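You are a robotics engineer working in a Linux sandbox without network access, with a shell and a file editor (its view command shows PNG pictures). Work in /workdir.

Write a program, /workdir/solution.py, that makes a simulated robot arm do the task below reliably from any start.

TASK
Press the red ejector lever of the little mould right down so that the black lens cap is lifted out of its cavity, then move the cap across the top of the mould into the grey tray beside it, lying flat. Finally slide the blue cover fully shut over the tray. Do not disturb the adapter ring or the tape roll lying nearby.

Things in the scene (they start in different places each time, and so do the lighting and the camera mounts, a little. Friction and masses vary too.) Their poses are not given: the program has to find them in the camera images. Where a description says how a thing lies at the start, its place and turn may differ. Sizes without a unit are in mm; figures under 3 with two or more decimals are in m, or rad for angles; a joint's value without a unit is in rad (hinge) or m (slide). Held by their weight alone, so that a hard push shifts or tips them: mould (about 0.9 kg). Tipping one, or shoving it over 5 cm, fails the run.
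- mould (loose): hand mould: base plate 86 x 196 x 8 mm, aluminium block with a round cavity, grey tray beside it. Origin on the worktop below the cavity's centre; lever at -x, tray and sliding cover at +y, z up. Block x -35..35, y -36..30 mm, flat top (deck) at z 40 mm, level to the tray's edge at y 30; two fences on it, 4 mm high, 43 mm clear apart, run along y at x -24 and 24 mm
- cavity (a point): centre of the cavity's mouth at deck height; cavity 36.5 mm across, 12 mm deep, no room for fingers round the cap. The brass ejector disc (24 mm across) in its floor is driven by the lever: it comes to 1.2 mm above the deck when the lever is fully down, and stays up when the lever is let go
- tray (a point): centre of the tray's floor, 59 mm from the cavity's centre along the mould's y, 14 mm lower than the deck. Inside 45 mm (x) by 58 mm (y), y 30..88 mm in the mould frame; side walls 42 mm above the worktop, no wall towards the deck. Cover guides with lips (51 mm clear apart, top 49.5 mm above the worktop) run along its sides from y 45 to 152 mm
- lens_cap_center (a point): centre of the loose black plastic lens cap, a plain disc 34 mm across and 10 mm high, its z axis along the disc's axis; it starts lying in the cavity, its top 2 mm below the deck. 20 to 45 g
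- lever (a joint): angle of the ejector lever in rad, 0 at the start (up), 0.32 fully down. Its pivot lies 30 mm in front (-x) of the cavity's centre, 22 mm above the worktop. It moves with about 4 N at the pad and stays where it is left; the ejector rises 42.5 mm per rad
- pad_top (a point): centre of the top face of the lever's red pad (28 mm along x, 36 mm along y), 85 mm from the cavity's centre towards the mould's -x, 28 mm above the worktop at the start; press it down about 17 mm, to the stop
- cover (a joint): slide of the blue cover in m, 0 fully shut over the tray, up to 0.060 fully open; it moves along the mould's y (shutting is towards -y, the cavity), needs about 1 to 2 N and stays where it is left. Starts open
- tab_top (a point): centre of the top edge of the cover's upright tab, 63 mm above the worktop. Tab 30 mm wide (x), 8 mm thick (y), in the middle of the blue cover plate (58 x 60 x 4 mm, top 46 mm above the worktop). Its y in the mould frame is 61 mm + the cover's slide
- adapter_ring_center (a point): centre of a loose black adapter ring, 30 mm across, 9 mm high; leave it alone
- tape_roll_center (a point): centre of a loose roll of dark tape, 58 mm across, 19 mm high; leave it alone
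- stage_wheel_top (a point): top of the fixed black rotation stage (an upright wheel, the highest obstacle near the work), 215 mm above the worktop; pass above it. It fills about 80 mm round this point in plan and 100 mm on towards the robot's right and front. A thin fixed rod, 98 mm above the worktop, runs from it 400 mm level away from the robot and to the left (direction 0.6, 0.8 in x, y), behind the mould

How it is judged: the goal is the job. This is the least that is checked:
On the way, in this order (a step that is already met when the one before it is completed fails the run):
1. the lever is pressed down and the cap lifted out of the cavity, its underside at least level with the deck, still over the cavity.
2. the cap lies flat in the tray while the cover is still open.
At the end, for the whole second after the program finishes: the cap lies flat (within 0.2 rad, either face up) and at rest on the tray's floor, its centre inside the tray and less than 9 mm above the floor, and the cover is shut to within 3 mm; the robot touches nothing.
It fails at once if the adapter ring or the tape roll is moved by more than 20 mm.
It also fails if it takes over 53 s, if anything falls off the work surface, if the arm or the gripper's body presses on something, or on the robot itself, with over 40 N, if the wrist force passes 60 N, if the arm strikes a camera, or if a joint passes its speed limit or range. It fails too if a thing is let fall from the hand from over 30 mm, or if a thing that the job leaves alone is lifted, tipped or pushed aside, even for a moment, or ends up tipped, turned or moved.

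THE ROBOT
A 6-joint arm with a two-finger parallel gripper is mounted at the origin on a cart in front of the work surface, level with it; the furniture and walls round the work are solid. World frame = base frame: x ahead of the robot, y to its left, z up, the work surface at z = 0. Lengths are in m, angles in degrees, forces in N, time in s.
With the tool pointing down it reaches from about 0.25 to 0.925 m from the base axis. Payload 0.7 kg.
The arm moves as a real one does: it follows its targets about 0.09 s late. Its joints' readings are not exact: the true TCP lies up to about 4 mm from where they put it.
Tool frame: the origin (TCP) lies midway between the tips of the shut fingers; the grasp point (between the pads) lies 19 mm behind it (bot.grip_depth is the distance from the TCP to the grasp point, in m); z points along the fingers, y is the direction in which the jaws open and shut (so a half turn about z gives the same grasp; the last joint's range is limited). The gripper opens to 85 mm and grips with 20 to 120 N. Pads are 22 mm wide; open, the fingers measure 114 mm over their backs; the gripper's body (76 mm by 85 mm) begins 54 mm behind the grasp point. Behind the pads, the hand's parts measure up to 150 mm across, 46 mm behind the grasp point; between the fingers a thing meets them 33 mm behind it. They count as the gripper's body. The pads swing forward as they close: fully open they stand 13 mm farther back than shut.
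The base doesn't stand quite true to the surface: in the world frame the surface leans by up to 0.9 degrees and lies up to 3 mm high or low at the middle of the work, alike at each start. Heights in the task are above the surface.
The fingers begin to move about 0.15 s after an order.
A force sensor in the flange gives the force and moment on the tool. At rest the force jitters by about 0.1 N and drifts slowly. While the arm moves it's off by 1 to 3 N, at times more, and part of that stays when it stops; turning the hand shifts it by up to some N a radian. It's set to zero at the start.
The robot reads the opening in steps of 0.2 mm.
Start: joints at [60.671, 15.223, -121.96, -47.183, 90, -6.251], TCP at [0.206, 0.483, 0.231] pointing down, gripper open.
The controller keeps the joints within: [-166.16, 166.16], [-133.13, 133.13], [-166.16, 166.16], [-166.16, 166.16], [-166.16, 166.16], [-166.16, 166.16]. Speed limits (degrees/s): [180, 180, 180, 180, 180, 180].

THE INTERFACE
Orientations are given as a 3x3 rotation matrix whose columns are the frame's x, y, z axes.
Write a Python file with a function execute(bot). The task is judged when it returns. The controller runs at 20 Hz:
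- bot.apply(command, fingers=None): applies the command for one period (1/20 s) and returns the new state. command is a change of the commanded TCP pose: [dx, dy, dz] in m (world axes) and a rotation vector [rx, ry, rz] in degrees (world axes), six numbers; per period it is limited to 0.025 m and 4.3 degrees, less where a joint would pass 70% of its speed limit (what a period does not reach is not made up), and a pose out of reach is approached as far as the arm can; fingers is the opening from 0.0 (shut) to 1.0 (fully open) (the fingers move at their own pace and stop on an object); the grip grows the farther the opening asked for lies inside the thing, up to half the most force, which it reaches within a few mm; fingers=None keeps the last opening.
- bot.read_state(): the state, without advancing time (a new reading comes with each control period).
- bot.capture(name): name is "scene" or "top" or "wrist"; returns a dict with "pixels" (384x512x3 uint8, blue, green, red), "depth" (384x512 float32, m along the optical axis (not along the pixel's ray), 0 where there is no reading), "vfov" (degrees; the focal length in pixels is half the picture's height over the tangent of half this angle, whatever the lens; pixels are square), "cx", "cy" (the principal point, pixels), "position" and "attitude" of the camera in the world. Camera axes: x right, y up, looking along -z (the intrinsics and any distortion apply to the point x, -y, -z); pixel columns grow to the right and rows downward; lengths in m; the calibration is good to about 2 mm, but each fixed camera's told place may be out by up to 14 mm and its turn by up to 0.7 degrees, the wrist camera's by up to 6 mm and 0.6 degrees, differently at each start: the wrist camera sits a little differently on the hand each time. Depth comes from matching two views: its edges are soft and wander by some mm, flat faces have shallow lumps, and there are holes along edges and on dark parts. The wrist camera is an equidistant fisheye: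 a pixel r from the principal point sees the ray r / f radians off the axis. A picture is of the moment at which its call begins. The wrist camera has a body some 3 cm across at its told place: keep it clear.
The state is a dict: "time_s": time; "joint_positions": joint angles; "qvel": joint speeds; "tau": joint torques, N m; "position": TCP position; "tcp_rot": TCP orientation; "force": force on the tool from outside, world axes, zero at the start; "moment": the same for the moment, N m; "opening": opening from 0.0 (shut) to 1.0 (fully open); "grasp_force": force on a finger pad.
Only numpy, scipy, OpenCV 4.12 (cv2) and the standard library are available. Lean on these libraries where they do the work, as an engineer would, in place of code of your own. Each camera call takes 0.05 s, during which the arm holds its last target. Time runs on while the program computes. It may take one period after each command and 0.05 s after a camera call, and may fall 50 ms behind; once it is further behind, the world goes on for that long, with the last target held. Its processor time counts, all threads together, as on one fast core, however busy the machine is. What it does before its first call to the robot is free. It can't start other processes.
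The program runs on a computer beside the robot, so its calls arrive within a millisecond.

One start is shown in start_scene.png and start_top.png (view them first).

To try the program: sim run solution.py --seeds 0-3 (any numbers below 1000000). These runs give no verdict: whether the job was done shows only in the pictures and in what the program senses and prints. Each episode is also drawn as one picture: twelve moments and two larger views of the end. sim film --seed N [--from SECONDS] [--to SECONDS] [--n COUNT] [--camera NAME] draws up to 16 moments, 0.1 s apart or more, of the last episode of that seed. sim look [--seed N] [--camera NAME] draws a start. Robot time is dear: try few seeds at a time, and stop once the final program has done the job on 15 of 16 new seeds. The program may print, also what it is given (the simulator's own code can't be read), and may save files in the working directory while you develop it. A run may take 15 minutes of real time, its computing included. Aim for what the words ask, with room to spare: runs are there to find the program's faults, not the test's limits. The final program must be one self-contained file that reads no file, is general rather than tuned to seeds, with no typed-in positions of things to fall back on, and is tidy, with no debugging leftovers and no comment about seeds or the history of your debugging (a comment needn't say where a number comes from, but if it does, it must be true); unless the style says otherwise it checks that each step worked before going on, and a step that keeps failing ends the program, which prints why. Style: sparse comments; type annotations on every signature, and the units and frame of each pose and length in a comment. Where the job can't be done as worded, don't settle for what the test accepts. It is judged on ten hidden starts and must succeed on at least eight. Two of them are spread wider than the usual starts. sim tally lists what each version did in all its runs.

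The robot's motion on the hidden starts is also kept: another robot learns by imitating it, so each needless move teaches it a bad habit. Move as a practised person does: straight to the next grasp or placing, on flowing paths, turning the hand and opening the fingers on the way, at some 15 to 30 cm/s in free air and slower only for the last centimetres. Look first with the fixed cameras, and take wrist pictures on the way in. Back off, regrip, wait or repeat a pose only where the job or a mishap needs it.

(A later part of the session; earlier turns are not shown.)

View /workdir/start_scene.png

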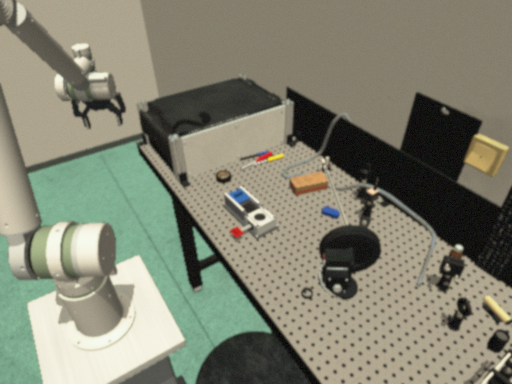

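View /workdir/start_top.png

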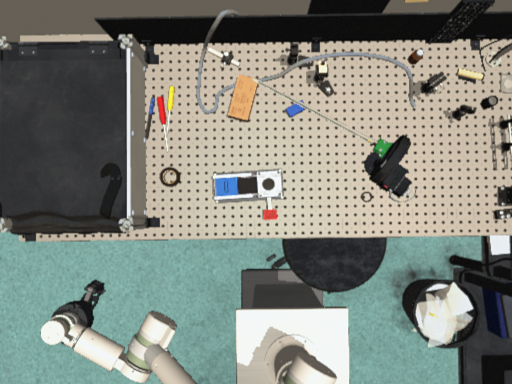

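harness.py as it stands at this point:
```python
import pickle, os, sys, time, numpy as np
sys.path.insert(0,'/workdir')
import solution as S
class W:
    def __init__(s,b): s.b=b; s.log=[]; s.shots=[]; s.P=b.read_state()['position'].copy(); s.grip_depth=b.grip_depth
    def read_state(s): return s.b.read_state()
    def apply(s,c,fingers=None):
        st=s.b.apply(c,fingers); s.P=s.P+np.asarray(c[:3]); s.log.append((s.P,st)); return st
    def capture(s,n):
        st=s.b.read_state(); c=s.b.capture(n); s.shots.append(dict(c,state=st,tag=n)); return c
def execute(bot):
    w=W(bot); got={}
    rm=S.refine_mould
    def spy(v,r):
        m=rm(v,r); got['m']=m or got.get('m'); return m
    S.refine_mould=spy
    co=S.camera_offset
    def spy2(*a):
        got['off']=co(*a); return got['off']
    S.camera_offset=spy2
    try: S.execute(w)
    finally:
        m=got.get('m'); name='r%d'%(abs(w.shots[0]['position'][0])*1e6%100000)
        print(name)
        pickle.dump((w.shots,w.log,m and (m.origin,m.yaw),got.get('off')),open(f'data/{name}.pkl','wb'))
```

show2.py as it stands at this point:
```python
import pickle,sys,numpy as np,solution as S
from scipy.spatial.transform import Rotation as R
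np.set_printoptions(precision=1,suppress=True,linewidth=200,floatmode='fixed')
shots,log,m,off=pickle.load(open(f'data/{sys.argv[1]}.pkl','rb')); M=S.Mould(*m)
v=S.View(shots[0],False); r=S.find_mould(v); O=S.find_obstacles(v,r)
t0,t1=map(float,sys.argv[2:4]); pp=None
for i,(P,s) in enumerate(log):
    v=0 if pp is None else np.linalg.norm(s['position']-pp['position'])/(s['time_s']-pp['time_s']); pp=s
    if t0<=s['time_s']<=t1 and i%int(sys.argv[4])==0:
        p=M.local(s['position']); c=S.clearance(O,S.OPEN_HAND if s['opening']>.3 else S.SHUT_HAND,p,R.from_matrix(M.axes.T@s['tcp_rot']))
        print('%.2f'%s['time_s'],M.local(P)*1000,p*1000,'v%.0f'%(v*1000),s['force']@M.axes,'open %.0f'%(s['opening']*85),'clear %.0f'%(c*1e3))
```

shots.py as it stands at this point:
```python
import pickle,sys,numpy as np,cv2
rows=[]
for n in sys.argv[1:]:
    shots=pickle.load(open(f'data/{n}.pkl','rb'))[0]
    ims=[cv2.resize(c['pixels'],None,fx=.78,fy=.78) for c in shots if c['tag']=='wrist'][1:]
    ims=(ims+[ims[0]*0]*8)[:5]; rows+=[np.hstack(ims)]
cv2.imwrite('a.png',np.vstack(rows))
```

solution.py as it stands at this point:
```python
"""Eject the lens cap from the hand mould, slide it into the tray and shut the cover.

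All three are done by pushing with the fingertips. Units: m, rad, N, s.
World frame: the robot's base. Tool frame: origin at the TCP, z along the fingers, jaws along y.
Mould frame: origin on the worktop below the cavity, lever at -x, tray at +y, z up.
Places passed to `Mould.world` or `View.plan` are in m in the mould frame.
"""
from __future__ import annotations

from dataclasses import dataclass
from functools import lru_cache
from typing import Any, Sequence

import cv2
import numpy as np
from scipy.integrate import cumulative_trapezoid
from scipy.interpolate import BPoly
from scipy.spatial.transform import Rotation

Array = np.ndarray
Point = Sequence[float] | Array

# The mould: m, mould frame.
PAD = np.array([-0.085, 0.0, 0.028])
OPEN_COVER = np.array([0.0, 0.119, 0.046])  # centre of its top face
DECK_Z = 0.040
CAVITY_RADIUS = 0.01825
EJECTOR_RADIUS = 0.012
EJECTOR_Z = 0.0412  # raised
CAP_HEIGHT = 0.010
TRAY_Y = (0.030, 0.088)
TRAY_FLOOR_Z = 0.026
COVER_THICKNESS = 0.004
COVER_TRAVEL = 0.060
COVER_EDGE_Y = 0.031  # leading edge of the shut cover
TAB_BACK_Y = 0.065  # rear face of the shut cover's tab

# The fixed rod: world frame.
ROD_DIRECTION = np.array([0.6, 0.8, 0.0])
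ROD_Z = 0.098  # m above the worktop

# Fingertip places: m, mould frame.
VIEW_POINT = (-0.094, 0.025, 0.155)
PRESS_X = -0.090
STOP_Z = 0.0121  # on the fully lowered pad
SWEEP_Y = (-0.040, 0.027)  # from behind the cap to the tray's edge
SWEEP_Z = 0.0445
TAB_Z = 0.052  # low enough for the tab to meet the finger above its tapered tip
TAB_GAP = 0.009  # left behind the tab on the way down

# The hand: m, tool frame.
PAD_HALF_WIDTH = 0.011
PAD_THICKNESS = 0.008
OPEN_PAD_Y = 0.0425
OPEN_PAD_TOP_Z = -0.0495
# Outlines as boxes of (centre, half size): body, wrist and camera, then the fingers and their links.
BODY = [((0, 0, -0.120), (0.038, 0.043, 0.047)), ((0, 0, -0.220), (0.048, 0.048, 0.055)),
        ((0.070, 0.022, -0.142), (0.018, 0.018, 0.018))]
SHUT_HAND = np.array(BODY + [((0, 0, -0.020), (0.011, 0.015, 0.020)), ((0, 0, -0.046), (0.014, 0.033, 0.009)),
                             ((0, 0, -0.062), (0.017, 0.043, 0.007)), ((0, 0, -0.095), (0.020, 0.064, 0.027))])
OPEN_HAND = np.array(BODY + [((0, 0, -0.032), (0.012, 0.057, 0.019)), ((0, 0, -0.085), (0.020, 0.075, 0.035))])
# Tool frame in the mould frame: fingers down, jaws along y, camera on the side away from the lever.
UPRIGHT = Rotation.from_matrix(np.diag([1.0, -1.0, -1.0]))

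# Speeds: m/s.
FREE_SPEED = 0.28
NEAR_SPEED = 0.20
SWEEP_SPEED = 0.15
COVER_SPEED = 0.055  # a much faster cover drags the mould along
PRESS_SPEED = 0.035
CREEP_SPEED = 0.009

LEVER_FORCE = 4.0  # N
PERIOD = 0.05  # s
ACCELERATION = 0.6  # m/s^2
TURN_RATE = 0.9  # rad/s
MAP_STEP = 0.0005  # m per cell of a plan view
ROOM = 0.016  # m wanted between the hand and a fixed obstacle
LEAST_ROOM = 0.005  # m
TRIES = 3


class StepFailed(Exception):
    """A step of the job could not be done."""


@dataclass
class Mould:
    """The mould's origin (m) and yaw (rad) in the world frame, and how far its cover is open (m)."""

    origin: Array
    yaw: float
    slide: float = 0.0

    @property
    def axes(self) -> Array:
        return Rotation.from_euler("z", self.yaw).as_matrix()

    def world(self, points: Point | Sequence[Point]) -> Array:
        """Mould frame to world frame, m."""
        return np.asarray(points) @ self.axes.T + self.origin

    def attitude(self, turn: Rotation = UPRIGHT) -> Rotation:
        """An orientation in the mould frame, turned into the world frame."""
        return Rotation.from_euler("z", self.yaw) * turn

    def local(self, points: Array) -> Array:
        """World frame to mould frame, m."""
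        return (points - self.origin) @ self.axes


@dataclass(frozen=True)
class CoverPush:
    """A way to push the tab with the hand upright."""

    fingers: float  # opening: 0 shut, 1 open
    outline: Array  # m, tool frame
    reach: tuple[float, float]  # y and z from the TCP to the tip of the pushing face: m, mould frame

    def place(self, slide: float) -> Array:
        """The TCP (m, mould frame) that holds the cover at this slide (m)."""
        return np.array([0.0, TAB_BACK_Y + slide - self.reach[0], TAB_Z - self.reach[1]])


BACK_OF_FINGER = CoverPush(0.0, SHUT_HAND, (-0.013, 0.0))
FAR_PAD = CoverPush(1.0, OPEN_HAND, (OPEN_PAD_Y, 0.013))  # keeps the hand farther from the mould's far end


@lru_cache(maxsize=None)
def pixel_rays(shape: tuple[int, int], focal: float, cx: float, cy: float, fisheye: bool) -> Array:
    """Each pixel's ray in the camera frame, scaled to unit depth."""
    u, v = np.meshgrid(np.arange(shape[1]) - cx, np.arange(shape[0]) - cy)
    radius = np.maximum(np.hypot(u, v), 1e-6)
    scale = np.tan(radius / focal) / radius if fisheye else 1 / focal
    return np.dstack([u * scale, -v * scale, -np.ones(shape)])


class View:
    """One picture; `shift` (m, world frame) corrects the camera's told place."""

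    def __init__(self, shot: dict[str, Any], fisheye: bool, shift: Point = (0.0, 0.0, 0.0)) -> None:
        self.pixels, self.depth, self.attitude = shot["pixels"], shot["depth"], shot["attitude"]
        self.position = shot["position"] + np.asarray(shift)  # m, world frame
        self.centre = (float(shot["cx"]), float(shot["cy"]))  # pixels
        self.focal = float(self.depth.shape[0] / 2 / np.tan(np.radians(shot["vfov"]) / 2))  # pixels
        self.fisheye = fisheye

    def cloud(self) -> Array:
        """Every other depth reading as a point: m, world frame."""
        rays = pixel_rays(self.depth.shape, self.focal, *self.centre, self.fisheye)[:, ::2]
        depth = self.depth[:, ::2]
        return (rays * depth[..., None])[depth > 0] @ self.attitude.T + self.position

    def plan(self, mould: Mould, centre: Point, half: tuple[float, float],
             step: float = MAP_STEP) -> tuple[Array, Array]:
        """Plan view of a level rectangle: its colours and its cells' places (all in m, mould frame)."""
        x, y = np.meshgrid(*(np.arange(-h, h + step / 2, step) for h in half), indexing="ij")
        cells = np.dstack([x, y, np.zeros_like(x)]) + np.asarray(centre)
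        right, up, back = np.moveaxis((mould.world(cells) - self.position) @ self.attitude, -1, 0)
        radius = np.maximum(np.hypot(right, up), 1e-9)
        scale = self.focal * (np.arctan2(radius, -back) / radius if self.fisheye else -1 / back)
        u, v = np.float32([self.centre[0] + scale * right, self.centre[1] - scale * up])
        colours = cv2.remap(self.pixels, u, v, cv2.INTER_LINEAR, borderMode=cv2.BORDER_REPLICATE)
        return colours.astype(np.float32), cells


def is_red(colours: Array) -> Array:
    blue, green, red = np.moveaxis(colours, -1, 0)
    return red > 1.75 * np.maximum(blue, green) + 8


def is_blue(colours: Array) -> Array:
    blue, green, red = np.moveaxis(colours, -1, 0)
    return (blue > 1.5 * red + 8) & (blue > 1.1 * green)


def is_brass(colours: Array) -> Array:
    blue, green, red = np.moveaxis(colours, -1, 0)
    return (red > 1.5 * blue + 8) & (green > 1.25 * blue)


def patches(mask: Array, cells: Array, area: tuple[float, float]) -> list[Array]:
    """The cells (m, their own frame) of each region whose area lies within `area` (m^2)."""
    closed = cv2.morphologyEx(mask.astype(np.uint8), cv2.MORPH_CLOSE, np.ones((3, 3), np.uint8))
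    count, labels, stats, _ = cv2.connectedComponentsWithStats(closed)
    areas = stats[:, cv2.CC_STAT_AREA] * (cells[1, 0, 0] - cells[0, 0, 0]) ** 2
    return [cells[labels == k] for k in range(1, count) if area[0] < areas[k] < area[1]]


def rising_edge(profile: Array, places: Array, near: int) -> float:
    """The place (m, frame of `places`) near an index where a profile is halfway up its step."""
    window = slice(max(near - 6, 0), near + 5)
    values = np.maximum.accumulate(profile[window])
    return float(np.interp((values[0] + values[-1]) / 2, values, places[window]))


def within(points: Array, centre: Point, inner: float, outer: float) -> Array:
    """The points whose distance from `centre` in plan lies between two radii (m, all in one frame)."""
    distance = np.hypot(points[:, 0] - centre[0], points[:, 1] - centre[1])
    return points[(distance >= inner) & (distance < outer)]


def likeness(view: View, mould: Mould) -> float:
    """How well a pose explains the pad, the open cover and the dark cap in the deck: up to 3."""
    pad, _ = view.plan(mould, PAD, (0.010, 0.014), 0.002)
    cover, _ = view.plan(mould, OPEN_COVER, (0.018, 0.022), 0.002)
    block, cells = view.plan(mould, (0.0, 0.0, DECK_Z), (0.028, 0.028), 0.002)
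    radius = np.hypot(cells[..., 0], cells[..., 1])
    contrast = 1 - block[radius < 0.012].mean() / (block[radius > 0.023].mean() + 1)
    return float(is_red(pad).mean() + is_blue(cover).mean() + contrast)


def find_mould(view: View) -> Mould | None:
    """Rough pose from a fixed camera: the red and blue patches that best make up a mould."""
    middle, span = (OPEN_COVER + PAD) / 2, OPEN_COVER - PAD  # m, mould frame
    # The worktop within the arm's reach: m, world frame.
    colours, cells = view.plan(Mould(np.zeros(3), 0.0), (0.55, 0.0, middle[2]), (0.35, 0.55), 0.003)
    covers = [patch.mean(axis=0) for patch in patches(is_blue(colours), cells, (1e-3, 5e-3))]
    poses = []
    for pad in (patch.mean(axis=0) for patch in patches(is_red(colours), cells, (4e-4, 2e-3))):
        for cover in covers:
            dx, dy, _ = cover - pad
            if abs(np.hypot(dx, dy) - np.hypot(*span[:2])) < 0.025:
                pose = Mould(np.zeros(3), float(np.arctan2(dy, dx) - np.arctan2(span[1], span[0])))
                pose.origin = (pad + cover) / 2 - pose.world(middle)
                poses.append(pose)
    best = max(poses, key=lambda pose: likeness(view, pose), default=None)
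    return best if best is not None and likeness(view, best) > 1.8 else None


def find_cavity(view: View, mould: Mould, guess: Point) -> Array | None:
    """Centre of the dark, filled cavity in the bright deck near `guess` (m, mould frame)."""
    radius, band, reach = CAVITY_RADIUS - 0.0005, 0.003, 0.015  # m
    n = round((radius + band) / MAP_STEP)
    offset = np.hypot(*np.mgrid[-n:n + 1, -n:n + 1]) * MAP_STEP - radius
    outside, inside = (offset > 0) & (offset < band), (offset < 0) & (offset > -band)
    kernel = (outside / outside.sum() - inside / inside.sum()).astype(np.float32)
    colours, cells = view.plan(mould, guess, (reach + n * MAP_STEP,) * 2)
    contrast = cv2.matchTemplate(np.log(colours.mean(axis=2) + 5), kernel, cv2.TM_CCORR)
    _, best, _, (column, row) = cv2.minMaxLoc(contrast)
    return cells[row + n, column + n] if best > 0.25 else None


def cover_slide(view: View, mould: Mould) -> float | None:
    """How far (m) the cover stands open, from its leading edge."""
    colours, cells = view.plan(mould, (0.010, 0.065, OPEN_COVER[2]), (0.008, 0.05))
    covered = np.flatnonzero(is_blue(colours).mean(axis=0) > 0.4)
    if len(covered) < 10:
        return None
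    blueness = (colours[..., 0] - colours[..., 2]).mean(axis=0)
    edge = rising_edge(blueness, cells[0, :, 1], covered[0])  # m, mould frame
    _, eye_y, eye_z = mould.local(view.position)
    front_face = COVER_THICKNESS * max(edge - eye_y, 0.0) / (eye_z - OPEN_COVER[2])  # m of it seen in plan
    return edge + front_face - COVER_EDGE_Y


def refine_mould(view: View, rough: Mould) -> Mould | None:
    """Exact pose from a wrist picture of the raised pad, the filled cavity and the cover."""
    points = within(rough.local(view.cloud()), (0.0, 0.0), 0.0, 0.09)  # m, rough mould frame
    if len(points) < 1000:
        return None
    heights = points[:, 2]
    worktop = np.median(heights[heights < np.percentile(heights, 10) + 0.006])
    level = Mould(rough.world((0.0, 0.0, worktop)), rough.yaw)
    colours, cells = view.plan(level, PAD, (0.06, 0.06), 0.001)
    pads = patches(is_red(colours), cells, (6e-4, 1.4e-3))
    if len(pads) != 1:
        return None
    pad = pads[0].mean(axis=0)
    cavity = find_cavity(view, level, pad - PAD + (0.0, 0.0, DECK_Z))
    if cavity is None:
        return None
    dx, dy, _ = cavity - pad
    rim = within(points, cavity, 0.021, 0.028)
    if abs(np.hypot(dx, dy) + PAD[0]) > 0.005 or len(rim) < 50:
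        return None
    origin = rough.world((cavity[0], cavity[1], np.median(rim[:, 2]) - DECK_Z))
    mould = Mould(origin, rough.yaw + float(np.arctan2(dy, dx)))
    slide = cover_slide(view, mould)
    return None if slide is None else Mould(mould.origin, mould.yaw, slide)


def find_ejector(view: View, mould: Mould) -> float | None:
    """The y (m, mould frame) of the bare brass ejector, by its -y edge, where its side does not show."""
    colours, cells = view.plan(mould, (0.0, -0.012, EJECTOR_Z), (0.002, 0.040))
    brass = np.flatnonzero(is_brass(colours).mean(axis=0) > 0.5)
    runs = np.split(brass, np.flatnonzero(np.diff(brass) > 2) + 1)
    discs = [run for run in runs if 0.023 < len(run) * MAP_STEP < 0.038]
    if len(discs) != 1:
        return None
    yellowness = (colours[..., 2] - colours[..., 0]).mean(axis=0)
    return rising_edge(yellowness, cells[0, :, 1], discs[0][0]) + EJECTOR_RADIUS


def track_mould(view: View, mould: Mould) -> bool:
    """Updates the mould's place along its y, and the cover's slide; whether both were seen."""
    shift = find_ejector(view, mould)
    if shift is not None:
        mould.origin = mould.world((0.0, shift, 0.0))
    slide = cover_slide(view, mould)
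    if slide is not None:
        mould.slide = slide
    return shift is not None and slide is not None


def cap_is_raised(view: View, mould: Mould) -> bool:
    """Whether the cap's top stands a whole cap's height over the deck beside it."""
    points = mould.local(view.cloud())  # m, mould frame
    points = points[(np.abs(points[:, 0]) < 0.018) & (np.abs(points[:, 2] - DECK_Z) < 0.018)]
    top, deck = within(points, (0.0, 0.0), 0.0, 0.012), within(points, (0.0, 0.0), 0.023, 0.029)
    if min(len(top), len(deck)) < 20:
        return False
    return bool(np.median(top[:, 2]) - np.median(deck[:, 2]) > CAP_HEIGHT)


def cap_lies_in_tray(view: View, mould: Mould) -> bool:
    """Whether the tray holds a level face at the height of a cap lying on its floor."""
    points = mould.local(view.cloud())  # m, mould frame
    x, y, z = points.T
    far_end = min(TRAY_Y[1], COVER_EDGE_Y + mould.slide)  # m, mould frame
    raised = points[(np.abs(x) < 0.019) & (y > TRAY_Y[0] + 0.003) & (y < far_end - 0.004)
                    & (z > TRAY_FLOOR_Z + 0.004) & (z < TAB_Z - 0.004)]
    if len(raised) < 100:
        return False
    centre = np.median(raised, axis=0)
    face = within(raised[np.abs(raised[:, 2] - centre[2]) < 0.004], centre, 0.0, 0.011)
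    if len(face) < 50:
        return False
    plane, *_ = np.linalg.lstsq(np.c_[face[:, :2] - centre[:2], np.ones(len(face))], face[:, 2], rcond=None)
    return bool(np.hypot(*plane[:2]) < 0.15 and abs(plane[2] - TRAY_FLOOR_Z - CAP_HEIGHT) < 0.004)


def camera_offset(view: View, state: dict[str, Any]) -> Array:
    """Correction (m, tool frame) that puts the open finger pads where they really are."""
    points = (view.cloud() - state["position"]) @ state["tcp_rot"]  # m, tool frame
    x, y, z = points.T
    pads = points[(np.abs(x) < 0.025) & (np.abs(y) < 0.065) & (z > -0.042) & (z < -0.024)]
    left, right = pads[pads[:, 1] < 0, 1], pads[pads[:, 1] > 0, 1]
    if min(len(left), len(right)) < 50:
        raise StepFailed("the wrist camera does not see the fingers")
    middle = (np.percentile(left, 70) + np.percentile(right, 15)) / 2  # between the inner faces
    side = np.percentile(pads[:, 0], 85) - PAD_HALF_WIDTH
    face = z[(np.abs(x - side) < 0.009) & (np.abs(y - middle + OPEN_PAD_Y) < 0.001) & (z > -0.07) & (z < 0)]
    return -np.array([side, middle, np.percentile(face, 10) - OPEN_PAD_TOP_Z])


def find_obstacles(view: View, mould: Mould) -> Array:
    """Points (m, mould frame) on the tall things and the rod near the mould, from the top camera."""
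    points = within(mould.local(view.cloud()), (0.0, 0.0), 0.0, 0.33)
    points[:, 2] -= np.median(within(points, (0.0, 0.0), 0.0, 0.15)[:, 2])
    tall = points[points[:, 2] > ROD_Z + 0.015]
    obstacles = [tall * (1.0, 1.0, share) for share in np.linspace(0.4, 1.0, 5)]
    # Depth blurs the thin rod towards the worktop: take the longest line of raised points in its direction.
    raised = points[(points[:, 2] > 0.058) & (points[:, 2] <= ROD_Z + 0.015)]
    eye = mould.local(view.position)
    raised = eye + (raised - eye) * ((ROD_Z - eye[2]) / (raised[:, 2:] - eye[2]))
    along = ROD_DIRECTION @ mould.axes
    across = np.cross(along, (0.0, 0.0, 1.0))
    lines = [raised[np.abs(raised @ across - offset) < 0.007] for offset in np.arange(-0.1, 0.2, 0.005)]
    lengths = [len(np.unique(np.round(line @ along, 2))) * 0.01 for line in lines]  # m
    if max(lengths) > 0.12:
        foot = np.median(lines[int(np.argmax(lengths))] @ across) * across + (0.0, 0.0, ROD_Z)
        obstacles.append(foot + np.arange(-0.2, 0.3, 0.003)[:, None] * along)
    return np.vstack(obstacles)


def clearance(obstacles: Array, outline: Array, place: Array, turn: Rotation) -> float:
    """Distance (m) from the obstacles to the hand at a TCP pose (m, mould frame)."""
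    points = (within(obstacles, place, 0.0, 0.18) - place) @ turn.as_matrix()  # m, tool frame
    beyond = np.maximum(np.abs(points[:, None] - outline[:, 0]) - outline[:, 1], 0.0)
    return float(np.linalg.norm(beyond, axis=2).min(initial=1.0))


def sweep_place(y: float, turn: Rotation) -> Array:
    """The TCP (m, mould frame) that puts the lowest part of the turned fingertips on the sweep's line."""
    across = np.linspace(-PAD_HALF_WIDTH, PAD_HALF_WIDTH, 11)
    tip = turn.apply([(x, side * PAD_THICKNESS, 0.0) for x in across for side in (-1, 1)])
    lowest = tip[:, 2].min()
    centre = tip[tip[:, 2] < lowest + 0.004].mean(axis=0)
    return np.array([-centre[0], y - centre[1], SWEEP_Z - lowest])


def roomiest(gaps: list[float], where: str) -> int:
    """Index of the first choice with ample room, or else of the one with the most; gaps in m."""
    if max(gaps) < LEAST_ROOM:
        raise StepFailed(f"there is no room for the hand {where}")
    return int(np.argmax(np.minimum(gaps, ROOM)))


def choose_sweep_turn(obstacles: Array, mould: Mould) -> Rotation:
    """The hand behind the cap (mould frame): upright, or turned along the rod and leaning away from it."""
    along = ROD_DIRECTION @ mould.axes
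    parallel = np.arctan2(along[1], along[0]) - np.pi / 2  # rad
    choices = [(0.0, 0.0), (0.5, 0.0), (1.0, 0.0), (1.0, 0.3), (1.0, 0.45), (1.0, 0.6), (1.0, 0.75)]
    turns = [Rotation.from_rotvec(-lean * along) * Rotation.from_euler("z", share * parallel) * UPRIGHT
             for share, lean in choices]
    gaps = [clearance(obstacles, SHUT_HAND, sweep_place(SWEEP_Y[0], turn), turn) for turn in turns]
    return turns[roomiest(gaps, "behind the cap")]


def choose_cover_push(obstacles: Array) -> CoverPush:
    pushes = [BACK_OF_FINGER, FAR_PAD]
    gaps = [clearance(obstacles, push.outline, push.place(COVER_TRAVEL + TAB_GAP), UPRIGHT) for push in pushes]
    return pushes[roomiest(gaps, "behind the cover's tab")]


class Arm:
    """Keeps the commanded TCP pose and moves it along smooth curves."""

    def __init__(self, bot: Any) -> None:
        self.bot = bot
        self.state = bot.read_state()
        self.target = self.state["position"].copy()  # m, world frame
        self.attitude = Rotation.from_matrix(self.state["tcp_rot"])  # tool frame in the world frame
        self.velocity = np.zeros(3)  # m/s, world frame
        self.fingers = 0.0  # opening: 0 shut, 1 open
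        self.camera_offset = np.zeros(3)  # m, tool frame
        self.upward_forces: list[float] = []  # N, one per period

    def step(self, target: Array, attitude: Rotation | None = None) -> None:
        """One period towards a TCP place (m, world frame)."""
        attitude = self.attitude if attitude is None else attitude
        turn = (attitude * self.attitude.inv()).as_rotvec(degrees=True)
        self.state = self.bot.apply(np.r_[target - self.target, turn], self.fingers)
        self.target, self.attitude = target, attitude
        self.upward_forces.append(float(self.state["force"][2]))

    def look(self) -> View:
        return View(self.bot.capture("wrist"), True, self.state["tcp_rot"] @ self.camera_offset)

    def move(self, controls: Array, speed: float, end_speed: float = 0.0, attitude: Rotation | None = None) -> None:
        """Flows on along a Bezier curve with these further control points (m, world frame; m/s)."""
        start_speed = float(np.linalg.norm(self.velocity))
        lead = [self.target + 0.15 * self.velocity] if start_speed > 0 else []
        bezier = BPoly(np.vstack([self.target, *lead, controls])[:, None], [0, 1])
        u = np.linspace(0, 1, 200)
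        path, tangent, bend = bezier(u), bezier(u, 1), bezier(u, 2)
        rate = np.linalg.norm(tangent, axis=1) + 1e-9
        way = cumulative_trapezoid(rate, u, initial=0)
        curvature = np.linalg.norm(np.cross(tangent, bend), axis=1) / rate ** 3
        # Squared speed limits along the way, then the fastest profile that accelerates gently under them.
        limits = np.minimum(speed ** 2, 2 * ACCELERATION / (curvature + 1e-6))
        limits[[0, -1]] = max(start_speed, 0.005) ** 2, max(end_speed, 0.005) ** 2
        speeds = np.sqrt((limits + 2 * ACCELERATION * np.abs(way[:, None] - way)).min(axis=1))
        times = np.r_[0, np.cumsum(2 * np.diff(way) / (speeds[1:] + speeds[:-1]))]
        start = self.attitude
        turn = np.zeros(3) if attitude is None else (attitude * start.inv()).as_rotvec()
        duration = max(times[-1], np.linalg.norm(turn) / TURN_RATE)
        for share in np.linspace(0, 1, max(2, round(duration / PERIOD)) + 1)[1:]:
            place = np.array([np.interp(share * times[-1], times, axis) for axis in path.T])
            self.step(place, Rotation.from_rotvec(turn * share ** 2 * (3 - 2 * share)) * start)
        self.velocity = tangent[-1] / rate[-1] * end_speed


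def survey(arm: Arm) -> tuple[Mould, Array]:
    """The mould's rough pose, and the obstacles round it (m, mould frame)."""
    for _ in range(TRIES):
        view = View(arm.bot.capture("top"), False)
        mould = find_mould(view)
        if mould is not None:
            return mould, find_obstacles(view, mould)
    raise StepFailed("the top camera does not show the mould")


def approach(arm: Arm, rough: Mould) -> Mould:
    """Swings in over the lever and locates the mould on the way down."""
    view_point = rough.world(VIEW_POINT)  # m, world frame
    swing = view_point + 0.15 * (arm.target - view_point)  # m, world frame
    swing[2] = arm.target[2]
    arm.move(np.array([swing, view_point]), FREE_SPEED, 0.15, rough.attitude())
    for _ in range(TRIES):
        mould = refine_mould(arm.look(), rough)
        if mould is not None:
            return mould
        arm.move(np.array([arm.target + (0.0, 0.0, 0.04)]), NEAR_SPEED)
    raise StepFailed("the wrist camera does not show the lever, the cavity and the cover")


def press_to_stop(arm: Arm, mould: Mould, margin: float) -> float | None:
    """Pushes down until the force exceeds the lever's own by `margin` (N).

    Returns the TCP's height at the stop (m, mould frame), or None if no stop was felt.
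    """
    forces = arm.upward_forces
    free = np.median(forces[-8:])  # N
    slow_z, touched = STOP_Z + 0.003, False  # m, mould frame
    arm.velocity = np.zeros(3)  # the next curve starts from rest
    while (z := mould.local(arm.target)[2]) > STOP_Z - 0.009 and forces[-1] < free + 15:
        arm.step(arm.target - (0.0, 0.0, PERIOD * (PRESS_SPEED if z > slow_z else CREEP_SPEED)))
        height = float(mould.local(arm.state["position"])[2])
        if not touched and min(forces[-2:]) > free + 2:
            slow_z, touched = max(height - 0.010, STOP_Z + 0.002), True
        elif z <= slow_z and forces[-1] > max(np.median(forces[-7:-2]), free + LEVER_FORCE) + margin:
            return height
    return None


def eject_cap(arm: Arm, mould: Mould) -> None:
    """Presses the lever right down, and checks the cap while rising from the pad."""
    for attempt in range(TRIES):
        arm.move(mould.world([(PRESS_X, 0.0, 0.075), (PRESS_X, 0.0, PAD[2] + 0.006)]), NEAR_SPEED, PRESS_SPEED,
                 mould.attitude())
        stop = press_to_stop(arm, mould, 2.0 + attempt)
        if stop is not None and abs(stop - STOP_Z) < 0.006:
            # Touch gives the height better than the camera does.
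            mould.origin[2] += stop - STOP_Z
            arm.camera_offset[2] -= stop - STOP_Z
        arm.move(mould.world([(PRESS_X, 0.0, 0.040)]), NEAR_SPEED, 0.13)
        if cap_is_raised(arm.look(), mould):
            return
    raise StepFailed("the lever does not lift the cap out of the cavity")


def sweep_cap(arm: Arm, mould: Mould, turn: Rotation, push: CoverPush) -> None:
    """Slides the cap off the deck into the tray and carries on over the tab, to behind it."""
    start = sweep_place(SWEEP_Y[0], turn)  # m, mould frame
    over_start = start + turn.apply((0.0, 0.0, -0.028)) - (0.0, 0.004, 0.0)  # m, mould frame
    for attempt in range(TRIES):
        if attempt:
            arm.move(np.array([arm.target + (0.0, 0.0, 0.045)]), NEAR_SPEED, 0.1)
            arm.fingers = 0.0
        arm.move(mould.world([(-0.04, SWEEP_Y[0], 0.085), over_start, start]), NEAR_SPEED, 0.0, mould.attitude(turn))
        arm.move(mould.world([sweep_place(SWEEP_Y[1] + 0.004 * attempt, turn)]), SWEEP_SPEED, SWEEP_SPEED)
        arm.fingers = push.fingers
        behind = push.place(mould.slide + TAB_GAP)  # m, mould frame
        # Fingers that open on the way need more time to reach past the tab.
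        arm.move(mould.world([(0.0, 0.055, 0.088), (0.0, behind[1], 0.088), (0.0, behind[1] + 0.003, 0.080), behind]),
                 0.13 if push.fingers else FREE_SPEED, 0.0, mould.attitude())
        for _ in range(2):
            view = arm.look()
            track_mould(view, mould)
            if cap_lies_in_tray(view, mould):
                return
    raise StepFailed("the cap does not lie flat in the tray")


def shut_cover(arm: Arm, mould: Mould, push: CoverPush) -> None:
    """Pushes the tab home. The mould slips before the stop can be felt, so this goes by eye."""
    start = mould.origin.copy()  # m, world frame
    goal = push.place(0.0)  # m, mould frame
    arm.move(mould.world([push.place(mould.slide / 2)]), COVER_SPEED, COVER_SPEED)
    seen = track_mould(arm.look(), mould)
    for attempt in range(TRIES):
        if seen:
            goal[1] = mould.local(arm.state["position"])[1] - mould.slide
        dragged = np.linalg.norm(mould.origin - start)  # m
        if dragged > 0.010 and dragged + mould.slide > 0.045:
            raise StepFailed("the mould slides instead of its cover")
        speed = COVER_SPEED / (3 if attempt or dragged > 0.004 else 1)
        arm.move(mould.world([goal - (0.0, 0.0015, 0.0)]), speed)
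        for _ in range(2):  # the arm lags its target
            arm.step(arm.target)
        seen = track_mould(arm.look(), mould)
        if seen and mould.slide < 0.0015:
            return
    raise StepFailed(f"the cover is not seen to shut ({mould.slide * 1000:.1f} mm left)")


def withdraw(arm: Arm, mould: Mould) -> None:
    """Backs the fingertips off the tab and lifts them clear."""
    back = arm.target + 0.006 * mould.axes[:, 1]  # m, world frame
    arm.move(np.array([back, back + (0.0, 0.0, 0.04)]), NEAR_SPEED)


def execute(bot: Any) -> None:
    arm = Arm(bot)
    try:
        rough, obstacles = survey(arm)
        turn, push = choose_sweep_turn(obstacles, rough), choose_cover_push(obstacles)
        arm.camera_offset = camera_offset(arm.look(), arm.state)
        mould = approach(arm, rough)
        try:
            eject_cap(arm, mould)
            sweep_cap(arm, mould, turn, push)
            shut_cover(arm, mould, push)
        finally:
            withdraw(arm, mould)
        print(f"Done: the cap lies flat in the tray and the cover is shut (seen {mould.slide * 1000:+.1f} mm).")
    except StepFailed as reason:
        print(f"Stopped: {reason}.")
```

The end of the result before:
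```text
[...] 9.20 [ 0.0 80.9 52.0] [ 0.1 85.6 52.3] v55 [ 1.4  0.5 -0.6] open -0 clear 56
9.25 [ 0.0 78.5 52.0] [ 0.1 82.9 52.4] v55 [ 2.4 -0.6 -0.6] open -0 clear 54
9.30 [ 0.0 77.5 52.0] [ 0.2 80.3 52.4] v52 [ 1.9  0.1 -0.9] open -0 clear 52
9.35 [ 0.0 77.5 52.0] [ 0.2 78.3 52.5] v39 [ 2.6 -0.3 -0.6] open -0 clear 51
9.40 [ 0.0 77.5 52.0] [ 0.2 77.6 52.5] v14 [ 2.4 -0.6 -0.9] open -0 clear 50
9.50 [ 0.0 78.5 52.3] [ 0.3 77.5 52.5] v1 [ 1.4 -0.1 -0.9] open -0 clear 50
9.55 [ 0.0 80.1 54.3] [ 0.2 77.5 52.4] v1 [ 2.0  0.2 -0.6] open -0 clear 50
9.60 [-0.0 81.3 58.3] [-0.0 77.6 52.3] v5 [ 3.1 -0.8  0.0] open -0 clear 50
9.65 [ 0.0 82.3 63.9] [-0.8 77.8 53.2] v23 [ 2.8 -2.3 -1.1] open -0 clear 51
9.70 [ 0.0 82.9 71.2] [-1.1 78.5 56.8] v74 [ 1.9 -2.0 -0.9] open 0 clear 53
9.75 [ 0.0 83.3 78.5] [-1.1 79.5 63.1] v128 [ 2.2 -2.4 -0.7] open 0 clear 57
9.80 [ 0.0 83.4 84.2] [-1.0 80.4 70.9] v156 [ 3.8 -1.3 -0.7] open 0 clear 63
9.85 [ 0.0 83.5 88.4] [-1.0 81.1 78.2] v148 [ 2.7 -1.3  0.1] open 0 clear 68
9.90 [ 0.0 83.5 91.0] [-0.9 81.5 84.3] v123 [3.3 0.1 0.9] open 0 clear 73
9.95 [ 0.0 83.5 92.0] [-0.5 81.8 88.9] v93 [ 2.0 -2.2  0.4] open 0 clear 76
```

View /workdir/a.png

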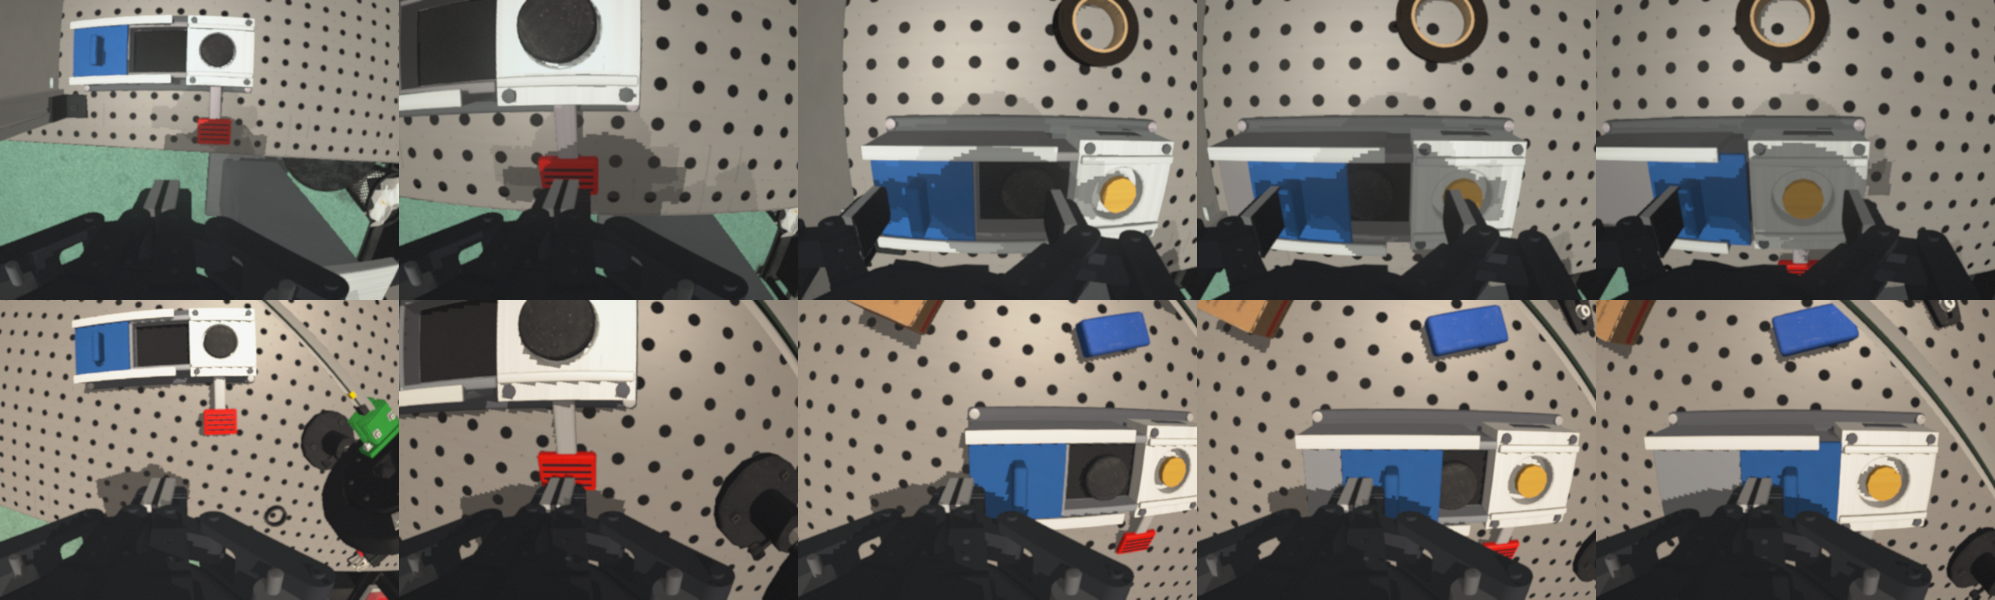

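```bash
cd /workdir; sed -i 's/if 0.023 < len(run) \* MAP_STEP < 0.038/if 0.020 < len(run) * MAP_STEP < 0.038/' solution.py; cat > t6.py <<'E'
import pickle,glob,numpy as np,solution as S,sys
for n in sys.argv[1:]:
    shots,log,m,off=pickle.load(open(f'data/{n}.pkl','rb'))
    w=[c for c in shots if c['tag']=='wrist']; V=[S.View(c,True,c['state']['tcp_rot']@off) for c in w]
    m=S.refine_mould(V[1],S.find_mould(S.View(shots[0],False))); o=m.origin.copy(); print(n,round(m.slide*1e3,1),end=' ')
    for v in V[3:]:
        col,_=v.plan(m,(0,-.012,S.EJECTOR_Z),(.002,.04)); L=(S.is_brass(col).mean(0)>.5).sum()/2
        print(int(S.track_mould(v,m)),'slide',round(m.slide*1e3,1),'shift',round(-m.local(o)[1]*1e3,1),'run',L,end=' | ')
    print()
E
python3 t6.py r53417 r38018; for s in 319 301 393 388; do sim run harness.py --seeds $s | grep -v 'drawn\|1 run\|printed'; done | tee o.txt; n=$(grep -o ' r[0-9]\{3,\}' o.txt); python3 t6.py $n; python3 shots.py $n; for k in $n; do python3 show2.py $k 0 20 1 | awk '{print $NF}' | sort -n | head -1; done
```

View /workdir/a.png

```text
r53417 59.2 1 slide 58.4 shift -1.0 run 25.0 | 0 slide 34.8 shift -1.0 run 12.5 | 1 slide -0.6 shift -1.1 run 22.5 | 1 slide -0.6 shift -1.3 run 22.5 | 1 slide -0.6 shift -1.3 run 22.0 | 
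r38018 60.8 1 slide 59.1 shift -1.1 run 27.0 | 1 slide 34.0 shift -1.2 run 26.0 | 1 slide -0.1 shift -1.9 run 25.0 | 
seed 319: ran (9.6 s)
  peaks (forces smoothed over 0.04 s; joint_speed as a share of its limit): {'wrist_N': 8.41, 'joint_speed': 0.26}
    Done: the cap lies flat in the tray and the cover is shut (seen -0.0 mm).
    r14514
seed 301: ran (10.4 s)
  peaks (forces smoothed over 0.04 s; joint_speed as a share of its limit): {'wrist_N': 8.89, 'joint_speed': 0.27}
    Done: the cap lies flat in the tray and the cover is shut (seen -0.8 mm).
    r24540
seed 393: ran (10.45 s)
  peaks (forces smoothed over 0.04 s; joint_speed as a share of its limit): {'wrist_N': 9.06, 'joint_speed': 0.22}
    Done: the cap lies flat in the tray and the cover is shut (seen -0.1 mm).
    r25466
seed 388: ran (9.85 s)
  peaks (forces smoothed over 0.04 s; joint_speed as a share of its limit): {'wrist_N': 9.12, 'joint_speed': 0.2}
    Done: the cap lies flat in the tray and the cover is shut (seen -0.6 mm).
    r15596
r14514 54.0 1 slide 53.3 shift -1.1 run 24.5 | 0 slide 32.8 shift -1.1 run 11.5 | 1 slide -0.0 shift -1.4 run 23.0 | 
r24540 61.2 1 slide 58.8 shift -0.7 run 26.5 | 1 slide 33.3 shift -0.6 run 25.5 | 1 slide -0.8 shift -1.0 run 23.5 | 
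r25466 56.8 1 slide 55.5 shift 1.0 run 26.0 | 1 slide 33.3 shift 0.4 run 24.5 | 1 slide -0.1 shift -0.4 run 23.5 | 
r15596 58.0 1 slide 56.8 shift 0.5 run 26.0 | 1 slide 34.5 shift -0.6 run 25.0 | 1 slide -0.6 shift -1.0 run 24.0 | 
0
59
38
28
```

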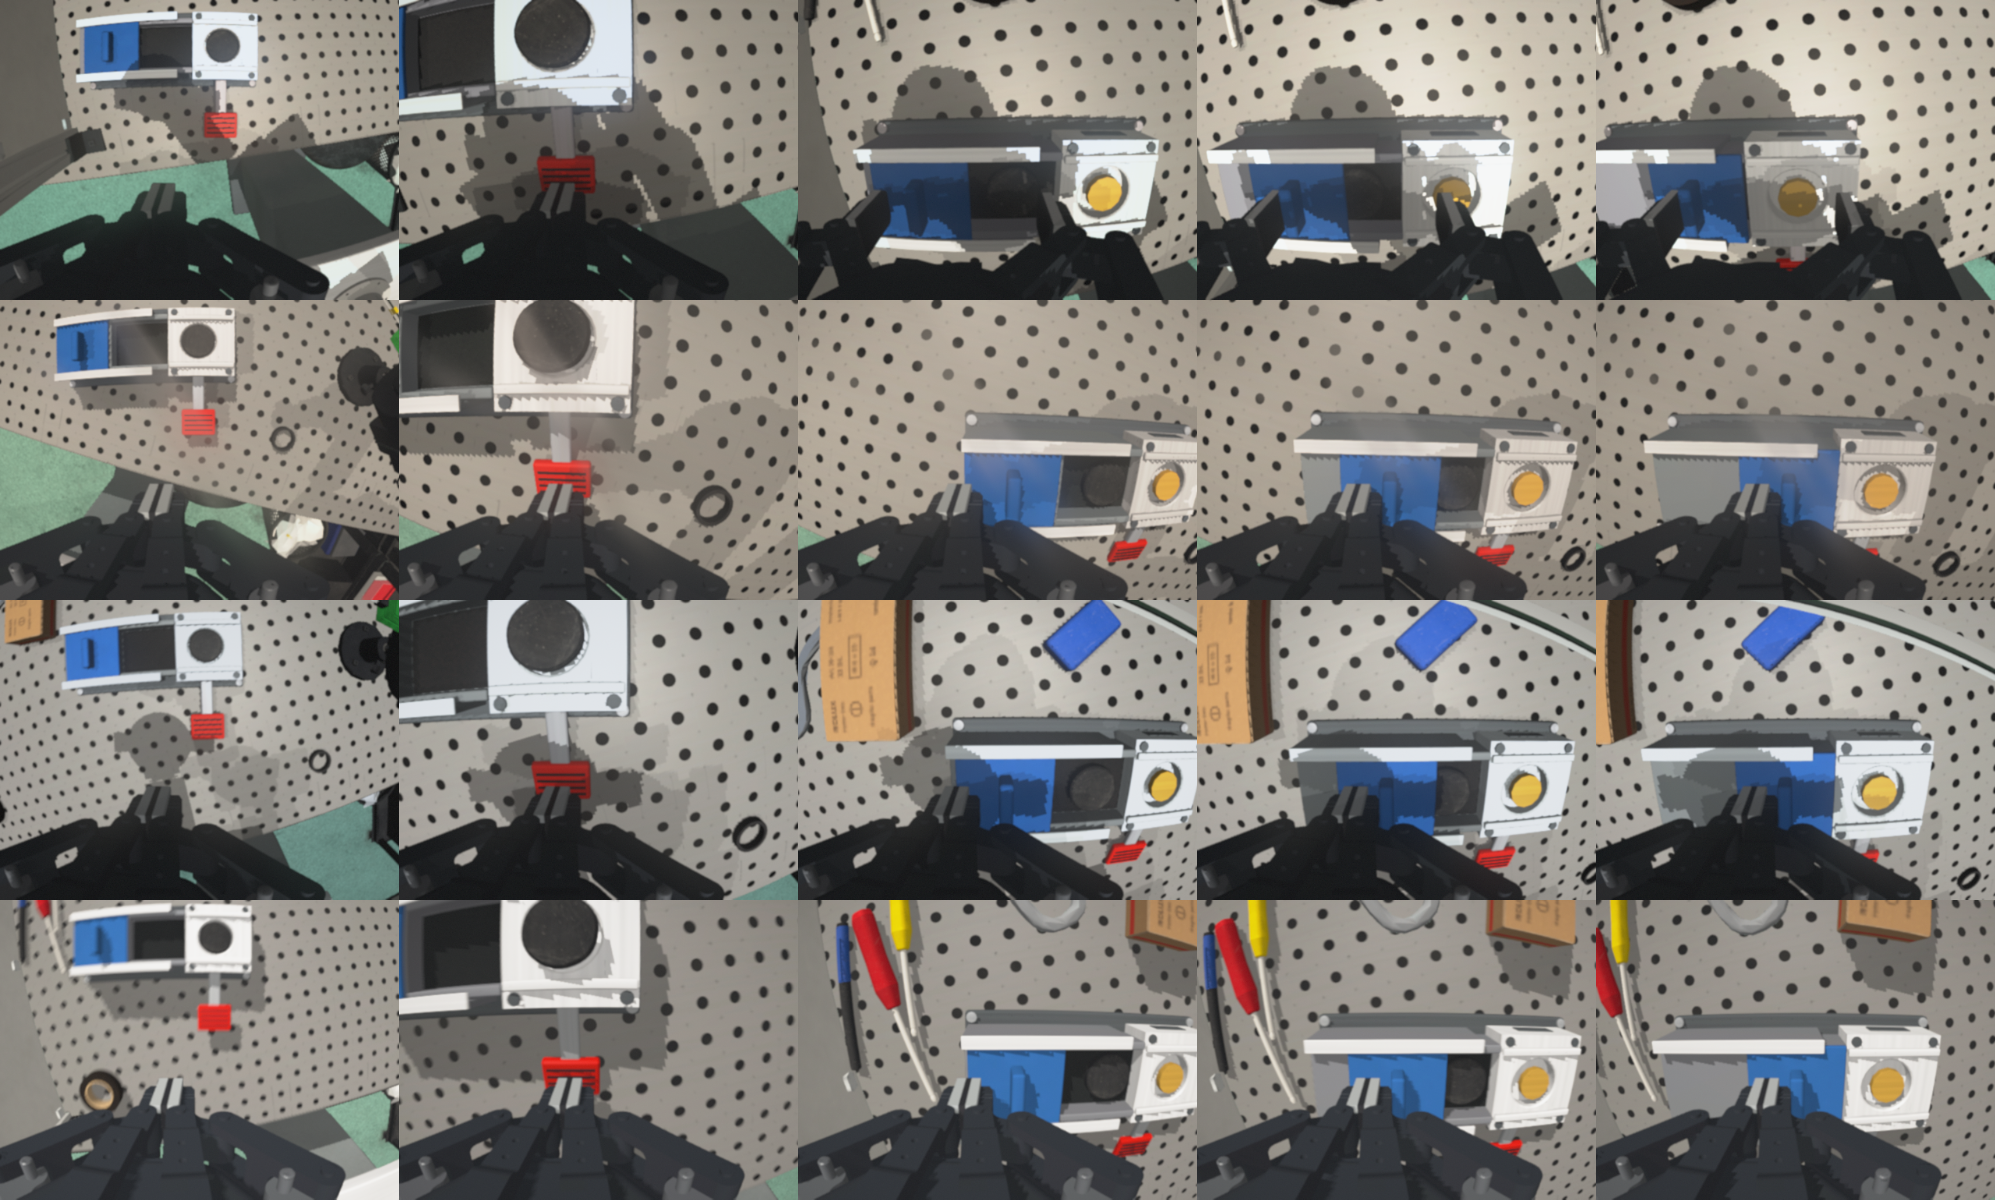

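```bash
cd /workdir; python3 show2.py r14514 0 20 1 | awk '{print $1,$NF}' | awk '$2<25' | tr '\n' ';'; echo; cat > t7.py <<'E'
import pickle,glob,numpy as np,solution as S,cv2
mm=cv2.minMaxLoc
def spy(a):
    r=mm(a); print('cavity %.2f'%r[1],end=' '); return r
cv2.minMaxLoc=spy
for f in sorted(glob.glob('data/r*.pkl')):
    shots,log,m,off=pickle.load(open(f,'rb')); print(f[5:11],end=' ')
    w=[c for c in shots if c['tag']=='wrist']; V=[S.View(c,True,c['state']['tcp_rot']@off) for c in w]
    T=S.View(shots[0],False); r=S.find_mould(T); m=S.refine_mould(V[1],r)
    for v,M in((T,r),(V[1],m)):
        c=v.plan(M,S.PAD,(.01,.014))[0]; print('red %.1f'%np.percentile((c[...,2]-8)/np.maximum(c[...,0],c[...,1]).clip(1),15),end=' ')
        c=v.plan(M,(.008,.098,.046),(.008,.004))[0]; print('blue %.1f %.2f'%(np.percentile((c[...,0]-8)/c[...,2].clip(1),15),np.percentile(c[...,0]/c[...,1].clip(1),15)),end=' ')
    S.track_mould(V[3],m);S.track_mould(V[-1],m)
    c=V[-1].plan(m,(0,0,.041),(.007,.007))[0]; print('brass %.1f'%np.percentile((c[...,2]-8)/c[...,0].clip(1),10),end=' ')
    c=V[-1].plan(m,(.01,.038,.046),(.007,.004))[0]; print('blue %.1f'%np.percentile((c[...,0]-8)/c[...,2].clip(1),15),'rough err',(r.local(m.origin)[:2]*1e3).round())
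E
python3 t7.py
```

```text
0.15 0;0.20 0;0.25 0;0.30 0;0.35 0;0.40 0;0.45 0;0.50 0;0.55 0;0.60 0;0.65 0;0.70 0;0.75 0;0.80 0;0.85 0;0.90 0;0.95 5;1.00 17;
r14514 cavity 0.73 red 2.8 blue 2.9 1.60 red 1.7 blue 3.0 1.62 brass 1.8 blue 1.7 rough err [ 5. -9.]
r15596 cavity 0.65 red 2.7 blue 2.1 1.45 red 4.3 blue 2.9 1.57 brass 2.9 blue 2.9 rough err [ 3. -2.]
r21202 cavity 0.86 red 3.2 blue 2.9 1.61 red 2.8 blue 3.1 1.64 brass 3.0 blue 3.1 rough err [ 3. 21.]
r22408 cavity 0.80 red 2.5 blue 2.7 1.48 red 3.0 blue 2.9 1.54 brass 3.2 blue 2.4 rough err [ 1. 12.]
r23715 cavity 0.88 red 2.5 blue 2.8 1.58 red 2.1 blue 3.1 1.62 brass 2.7 blue 2.7 rough err [-1.  4.]
r24540 cavity 0.65 red 4.1 blue 2.8 1.56 red 1.8 blue 2.6 1.57 brass 2.5 blue 1.6 rough err [ 9. 18.]
r25466 cavity 0.71 red 2.9 blue 3.2 1.71 red 2.2 blue 3.1 1.69 brass 2.4 blue 2.0 rough err [-3.  3.]
r26392 cavity 0.62 red 2.9 blue 3.0 1.59 red 2.0 blue 2.5 1.56 brass 2.5 blue 2.3 rough err [-15.   0.]
r27989 cavity 0.86 red 2.1 blue 2.0 1.51 red 2.5 blue 3.0 1.64 brass 2.9 blue 3.0 rough err [-1. 12.]
r36296 cavity 0.86 red 3.2 blue 2.8 1.60 red 3.4 blue 3.0 1.64 brass 2.8 blue 2.4 rough err [-13. -14.]
r36964 cavity 0.86 red 2.5 blue 2.1 1.47 red 2.6 blue 2.9 1.55 brass 3.4 blue 2.6 rough err [ 1. -3.]
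r38018 cavity 0.86 red 2.9 blue 2.7 1.53 red 3.0 blue 2.8 1.56 brass 3.3 blue 2.7 rough err [ 2. -4.]
r42131 cavity 0.88 red 2.7 blue 2.9 1.62 red 2.5 blue 3.0 1.63 brass 2.7 blue 2.6 rough err [ -8. -13.]
r42828 cavity 0.64 red 3.7 blue 2.6 1.49 red 2.3 blue 2.3 1.50 brass 2.5 blue 2.2 rough err [  5. -17.]
r46626 cavity 0.74 red 2.6 blue 2.9 1.50 red 2.1 blue 3.1 1.57 brass 2.3 blue 2.1 rough err [ 7. -4.]
r50583 cavity 0.75 red 2.6 blue 2.9 1.64 red 2.3 blue 3.0 1.61 brass 2.9 blue 2.4 rough err [-2. 16.]
r52999 cavity 0.84 red 3.3 blue 2.8 1.58 red 2.5 blue 3.0 1.63 brass 2.4 blue 2.5 rough err [-9. -2.]
r53417 cavity 0.85 red 2.6 blue 2.9 1.54 red 1.8 blue 2.8 1.56 brass 2.3 blue 2.2 rough err [-3.  0.]
```

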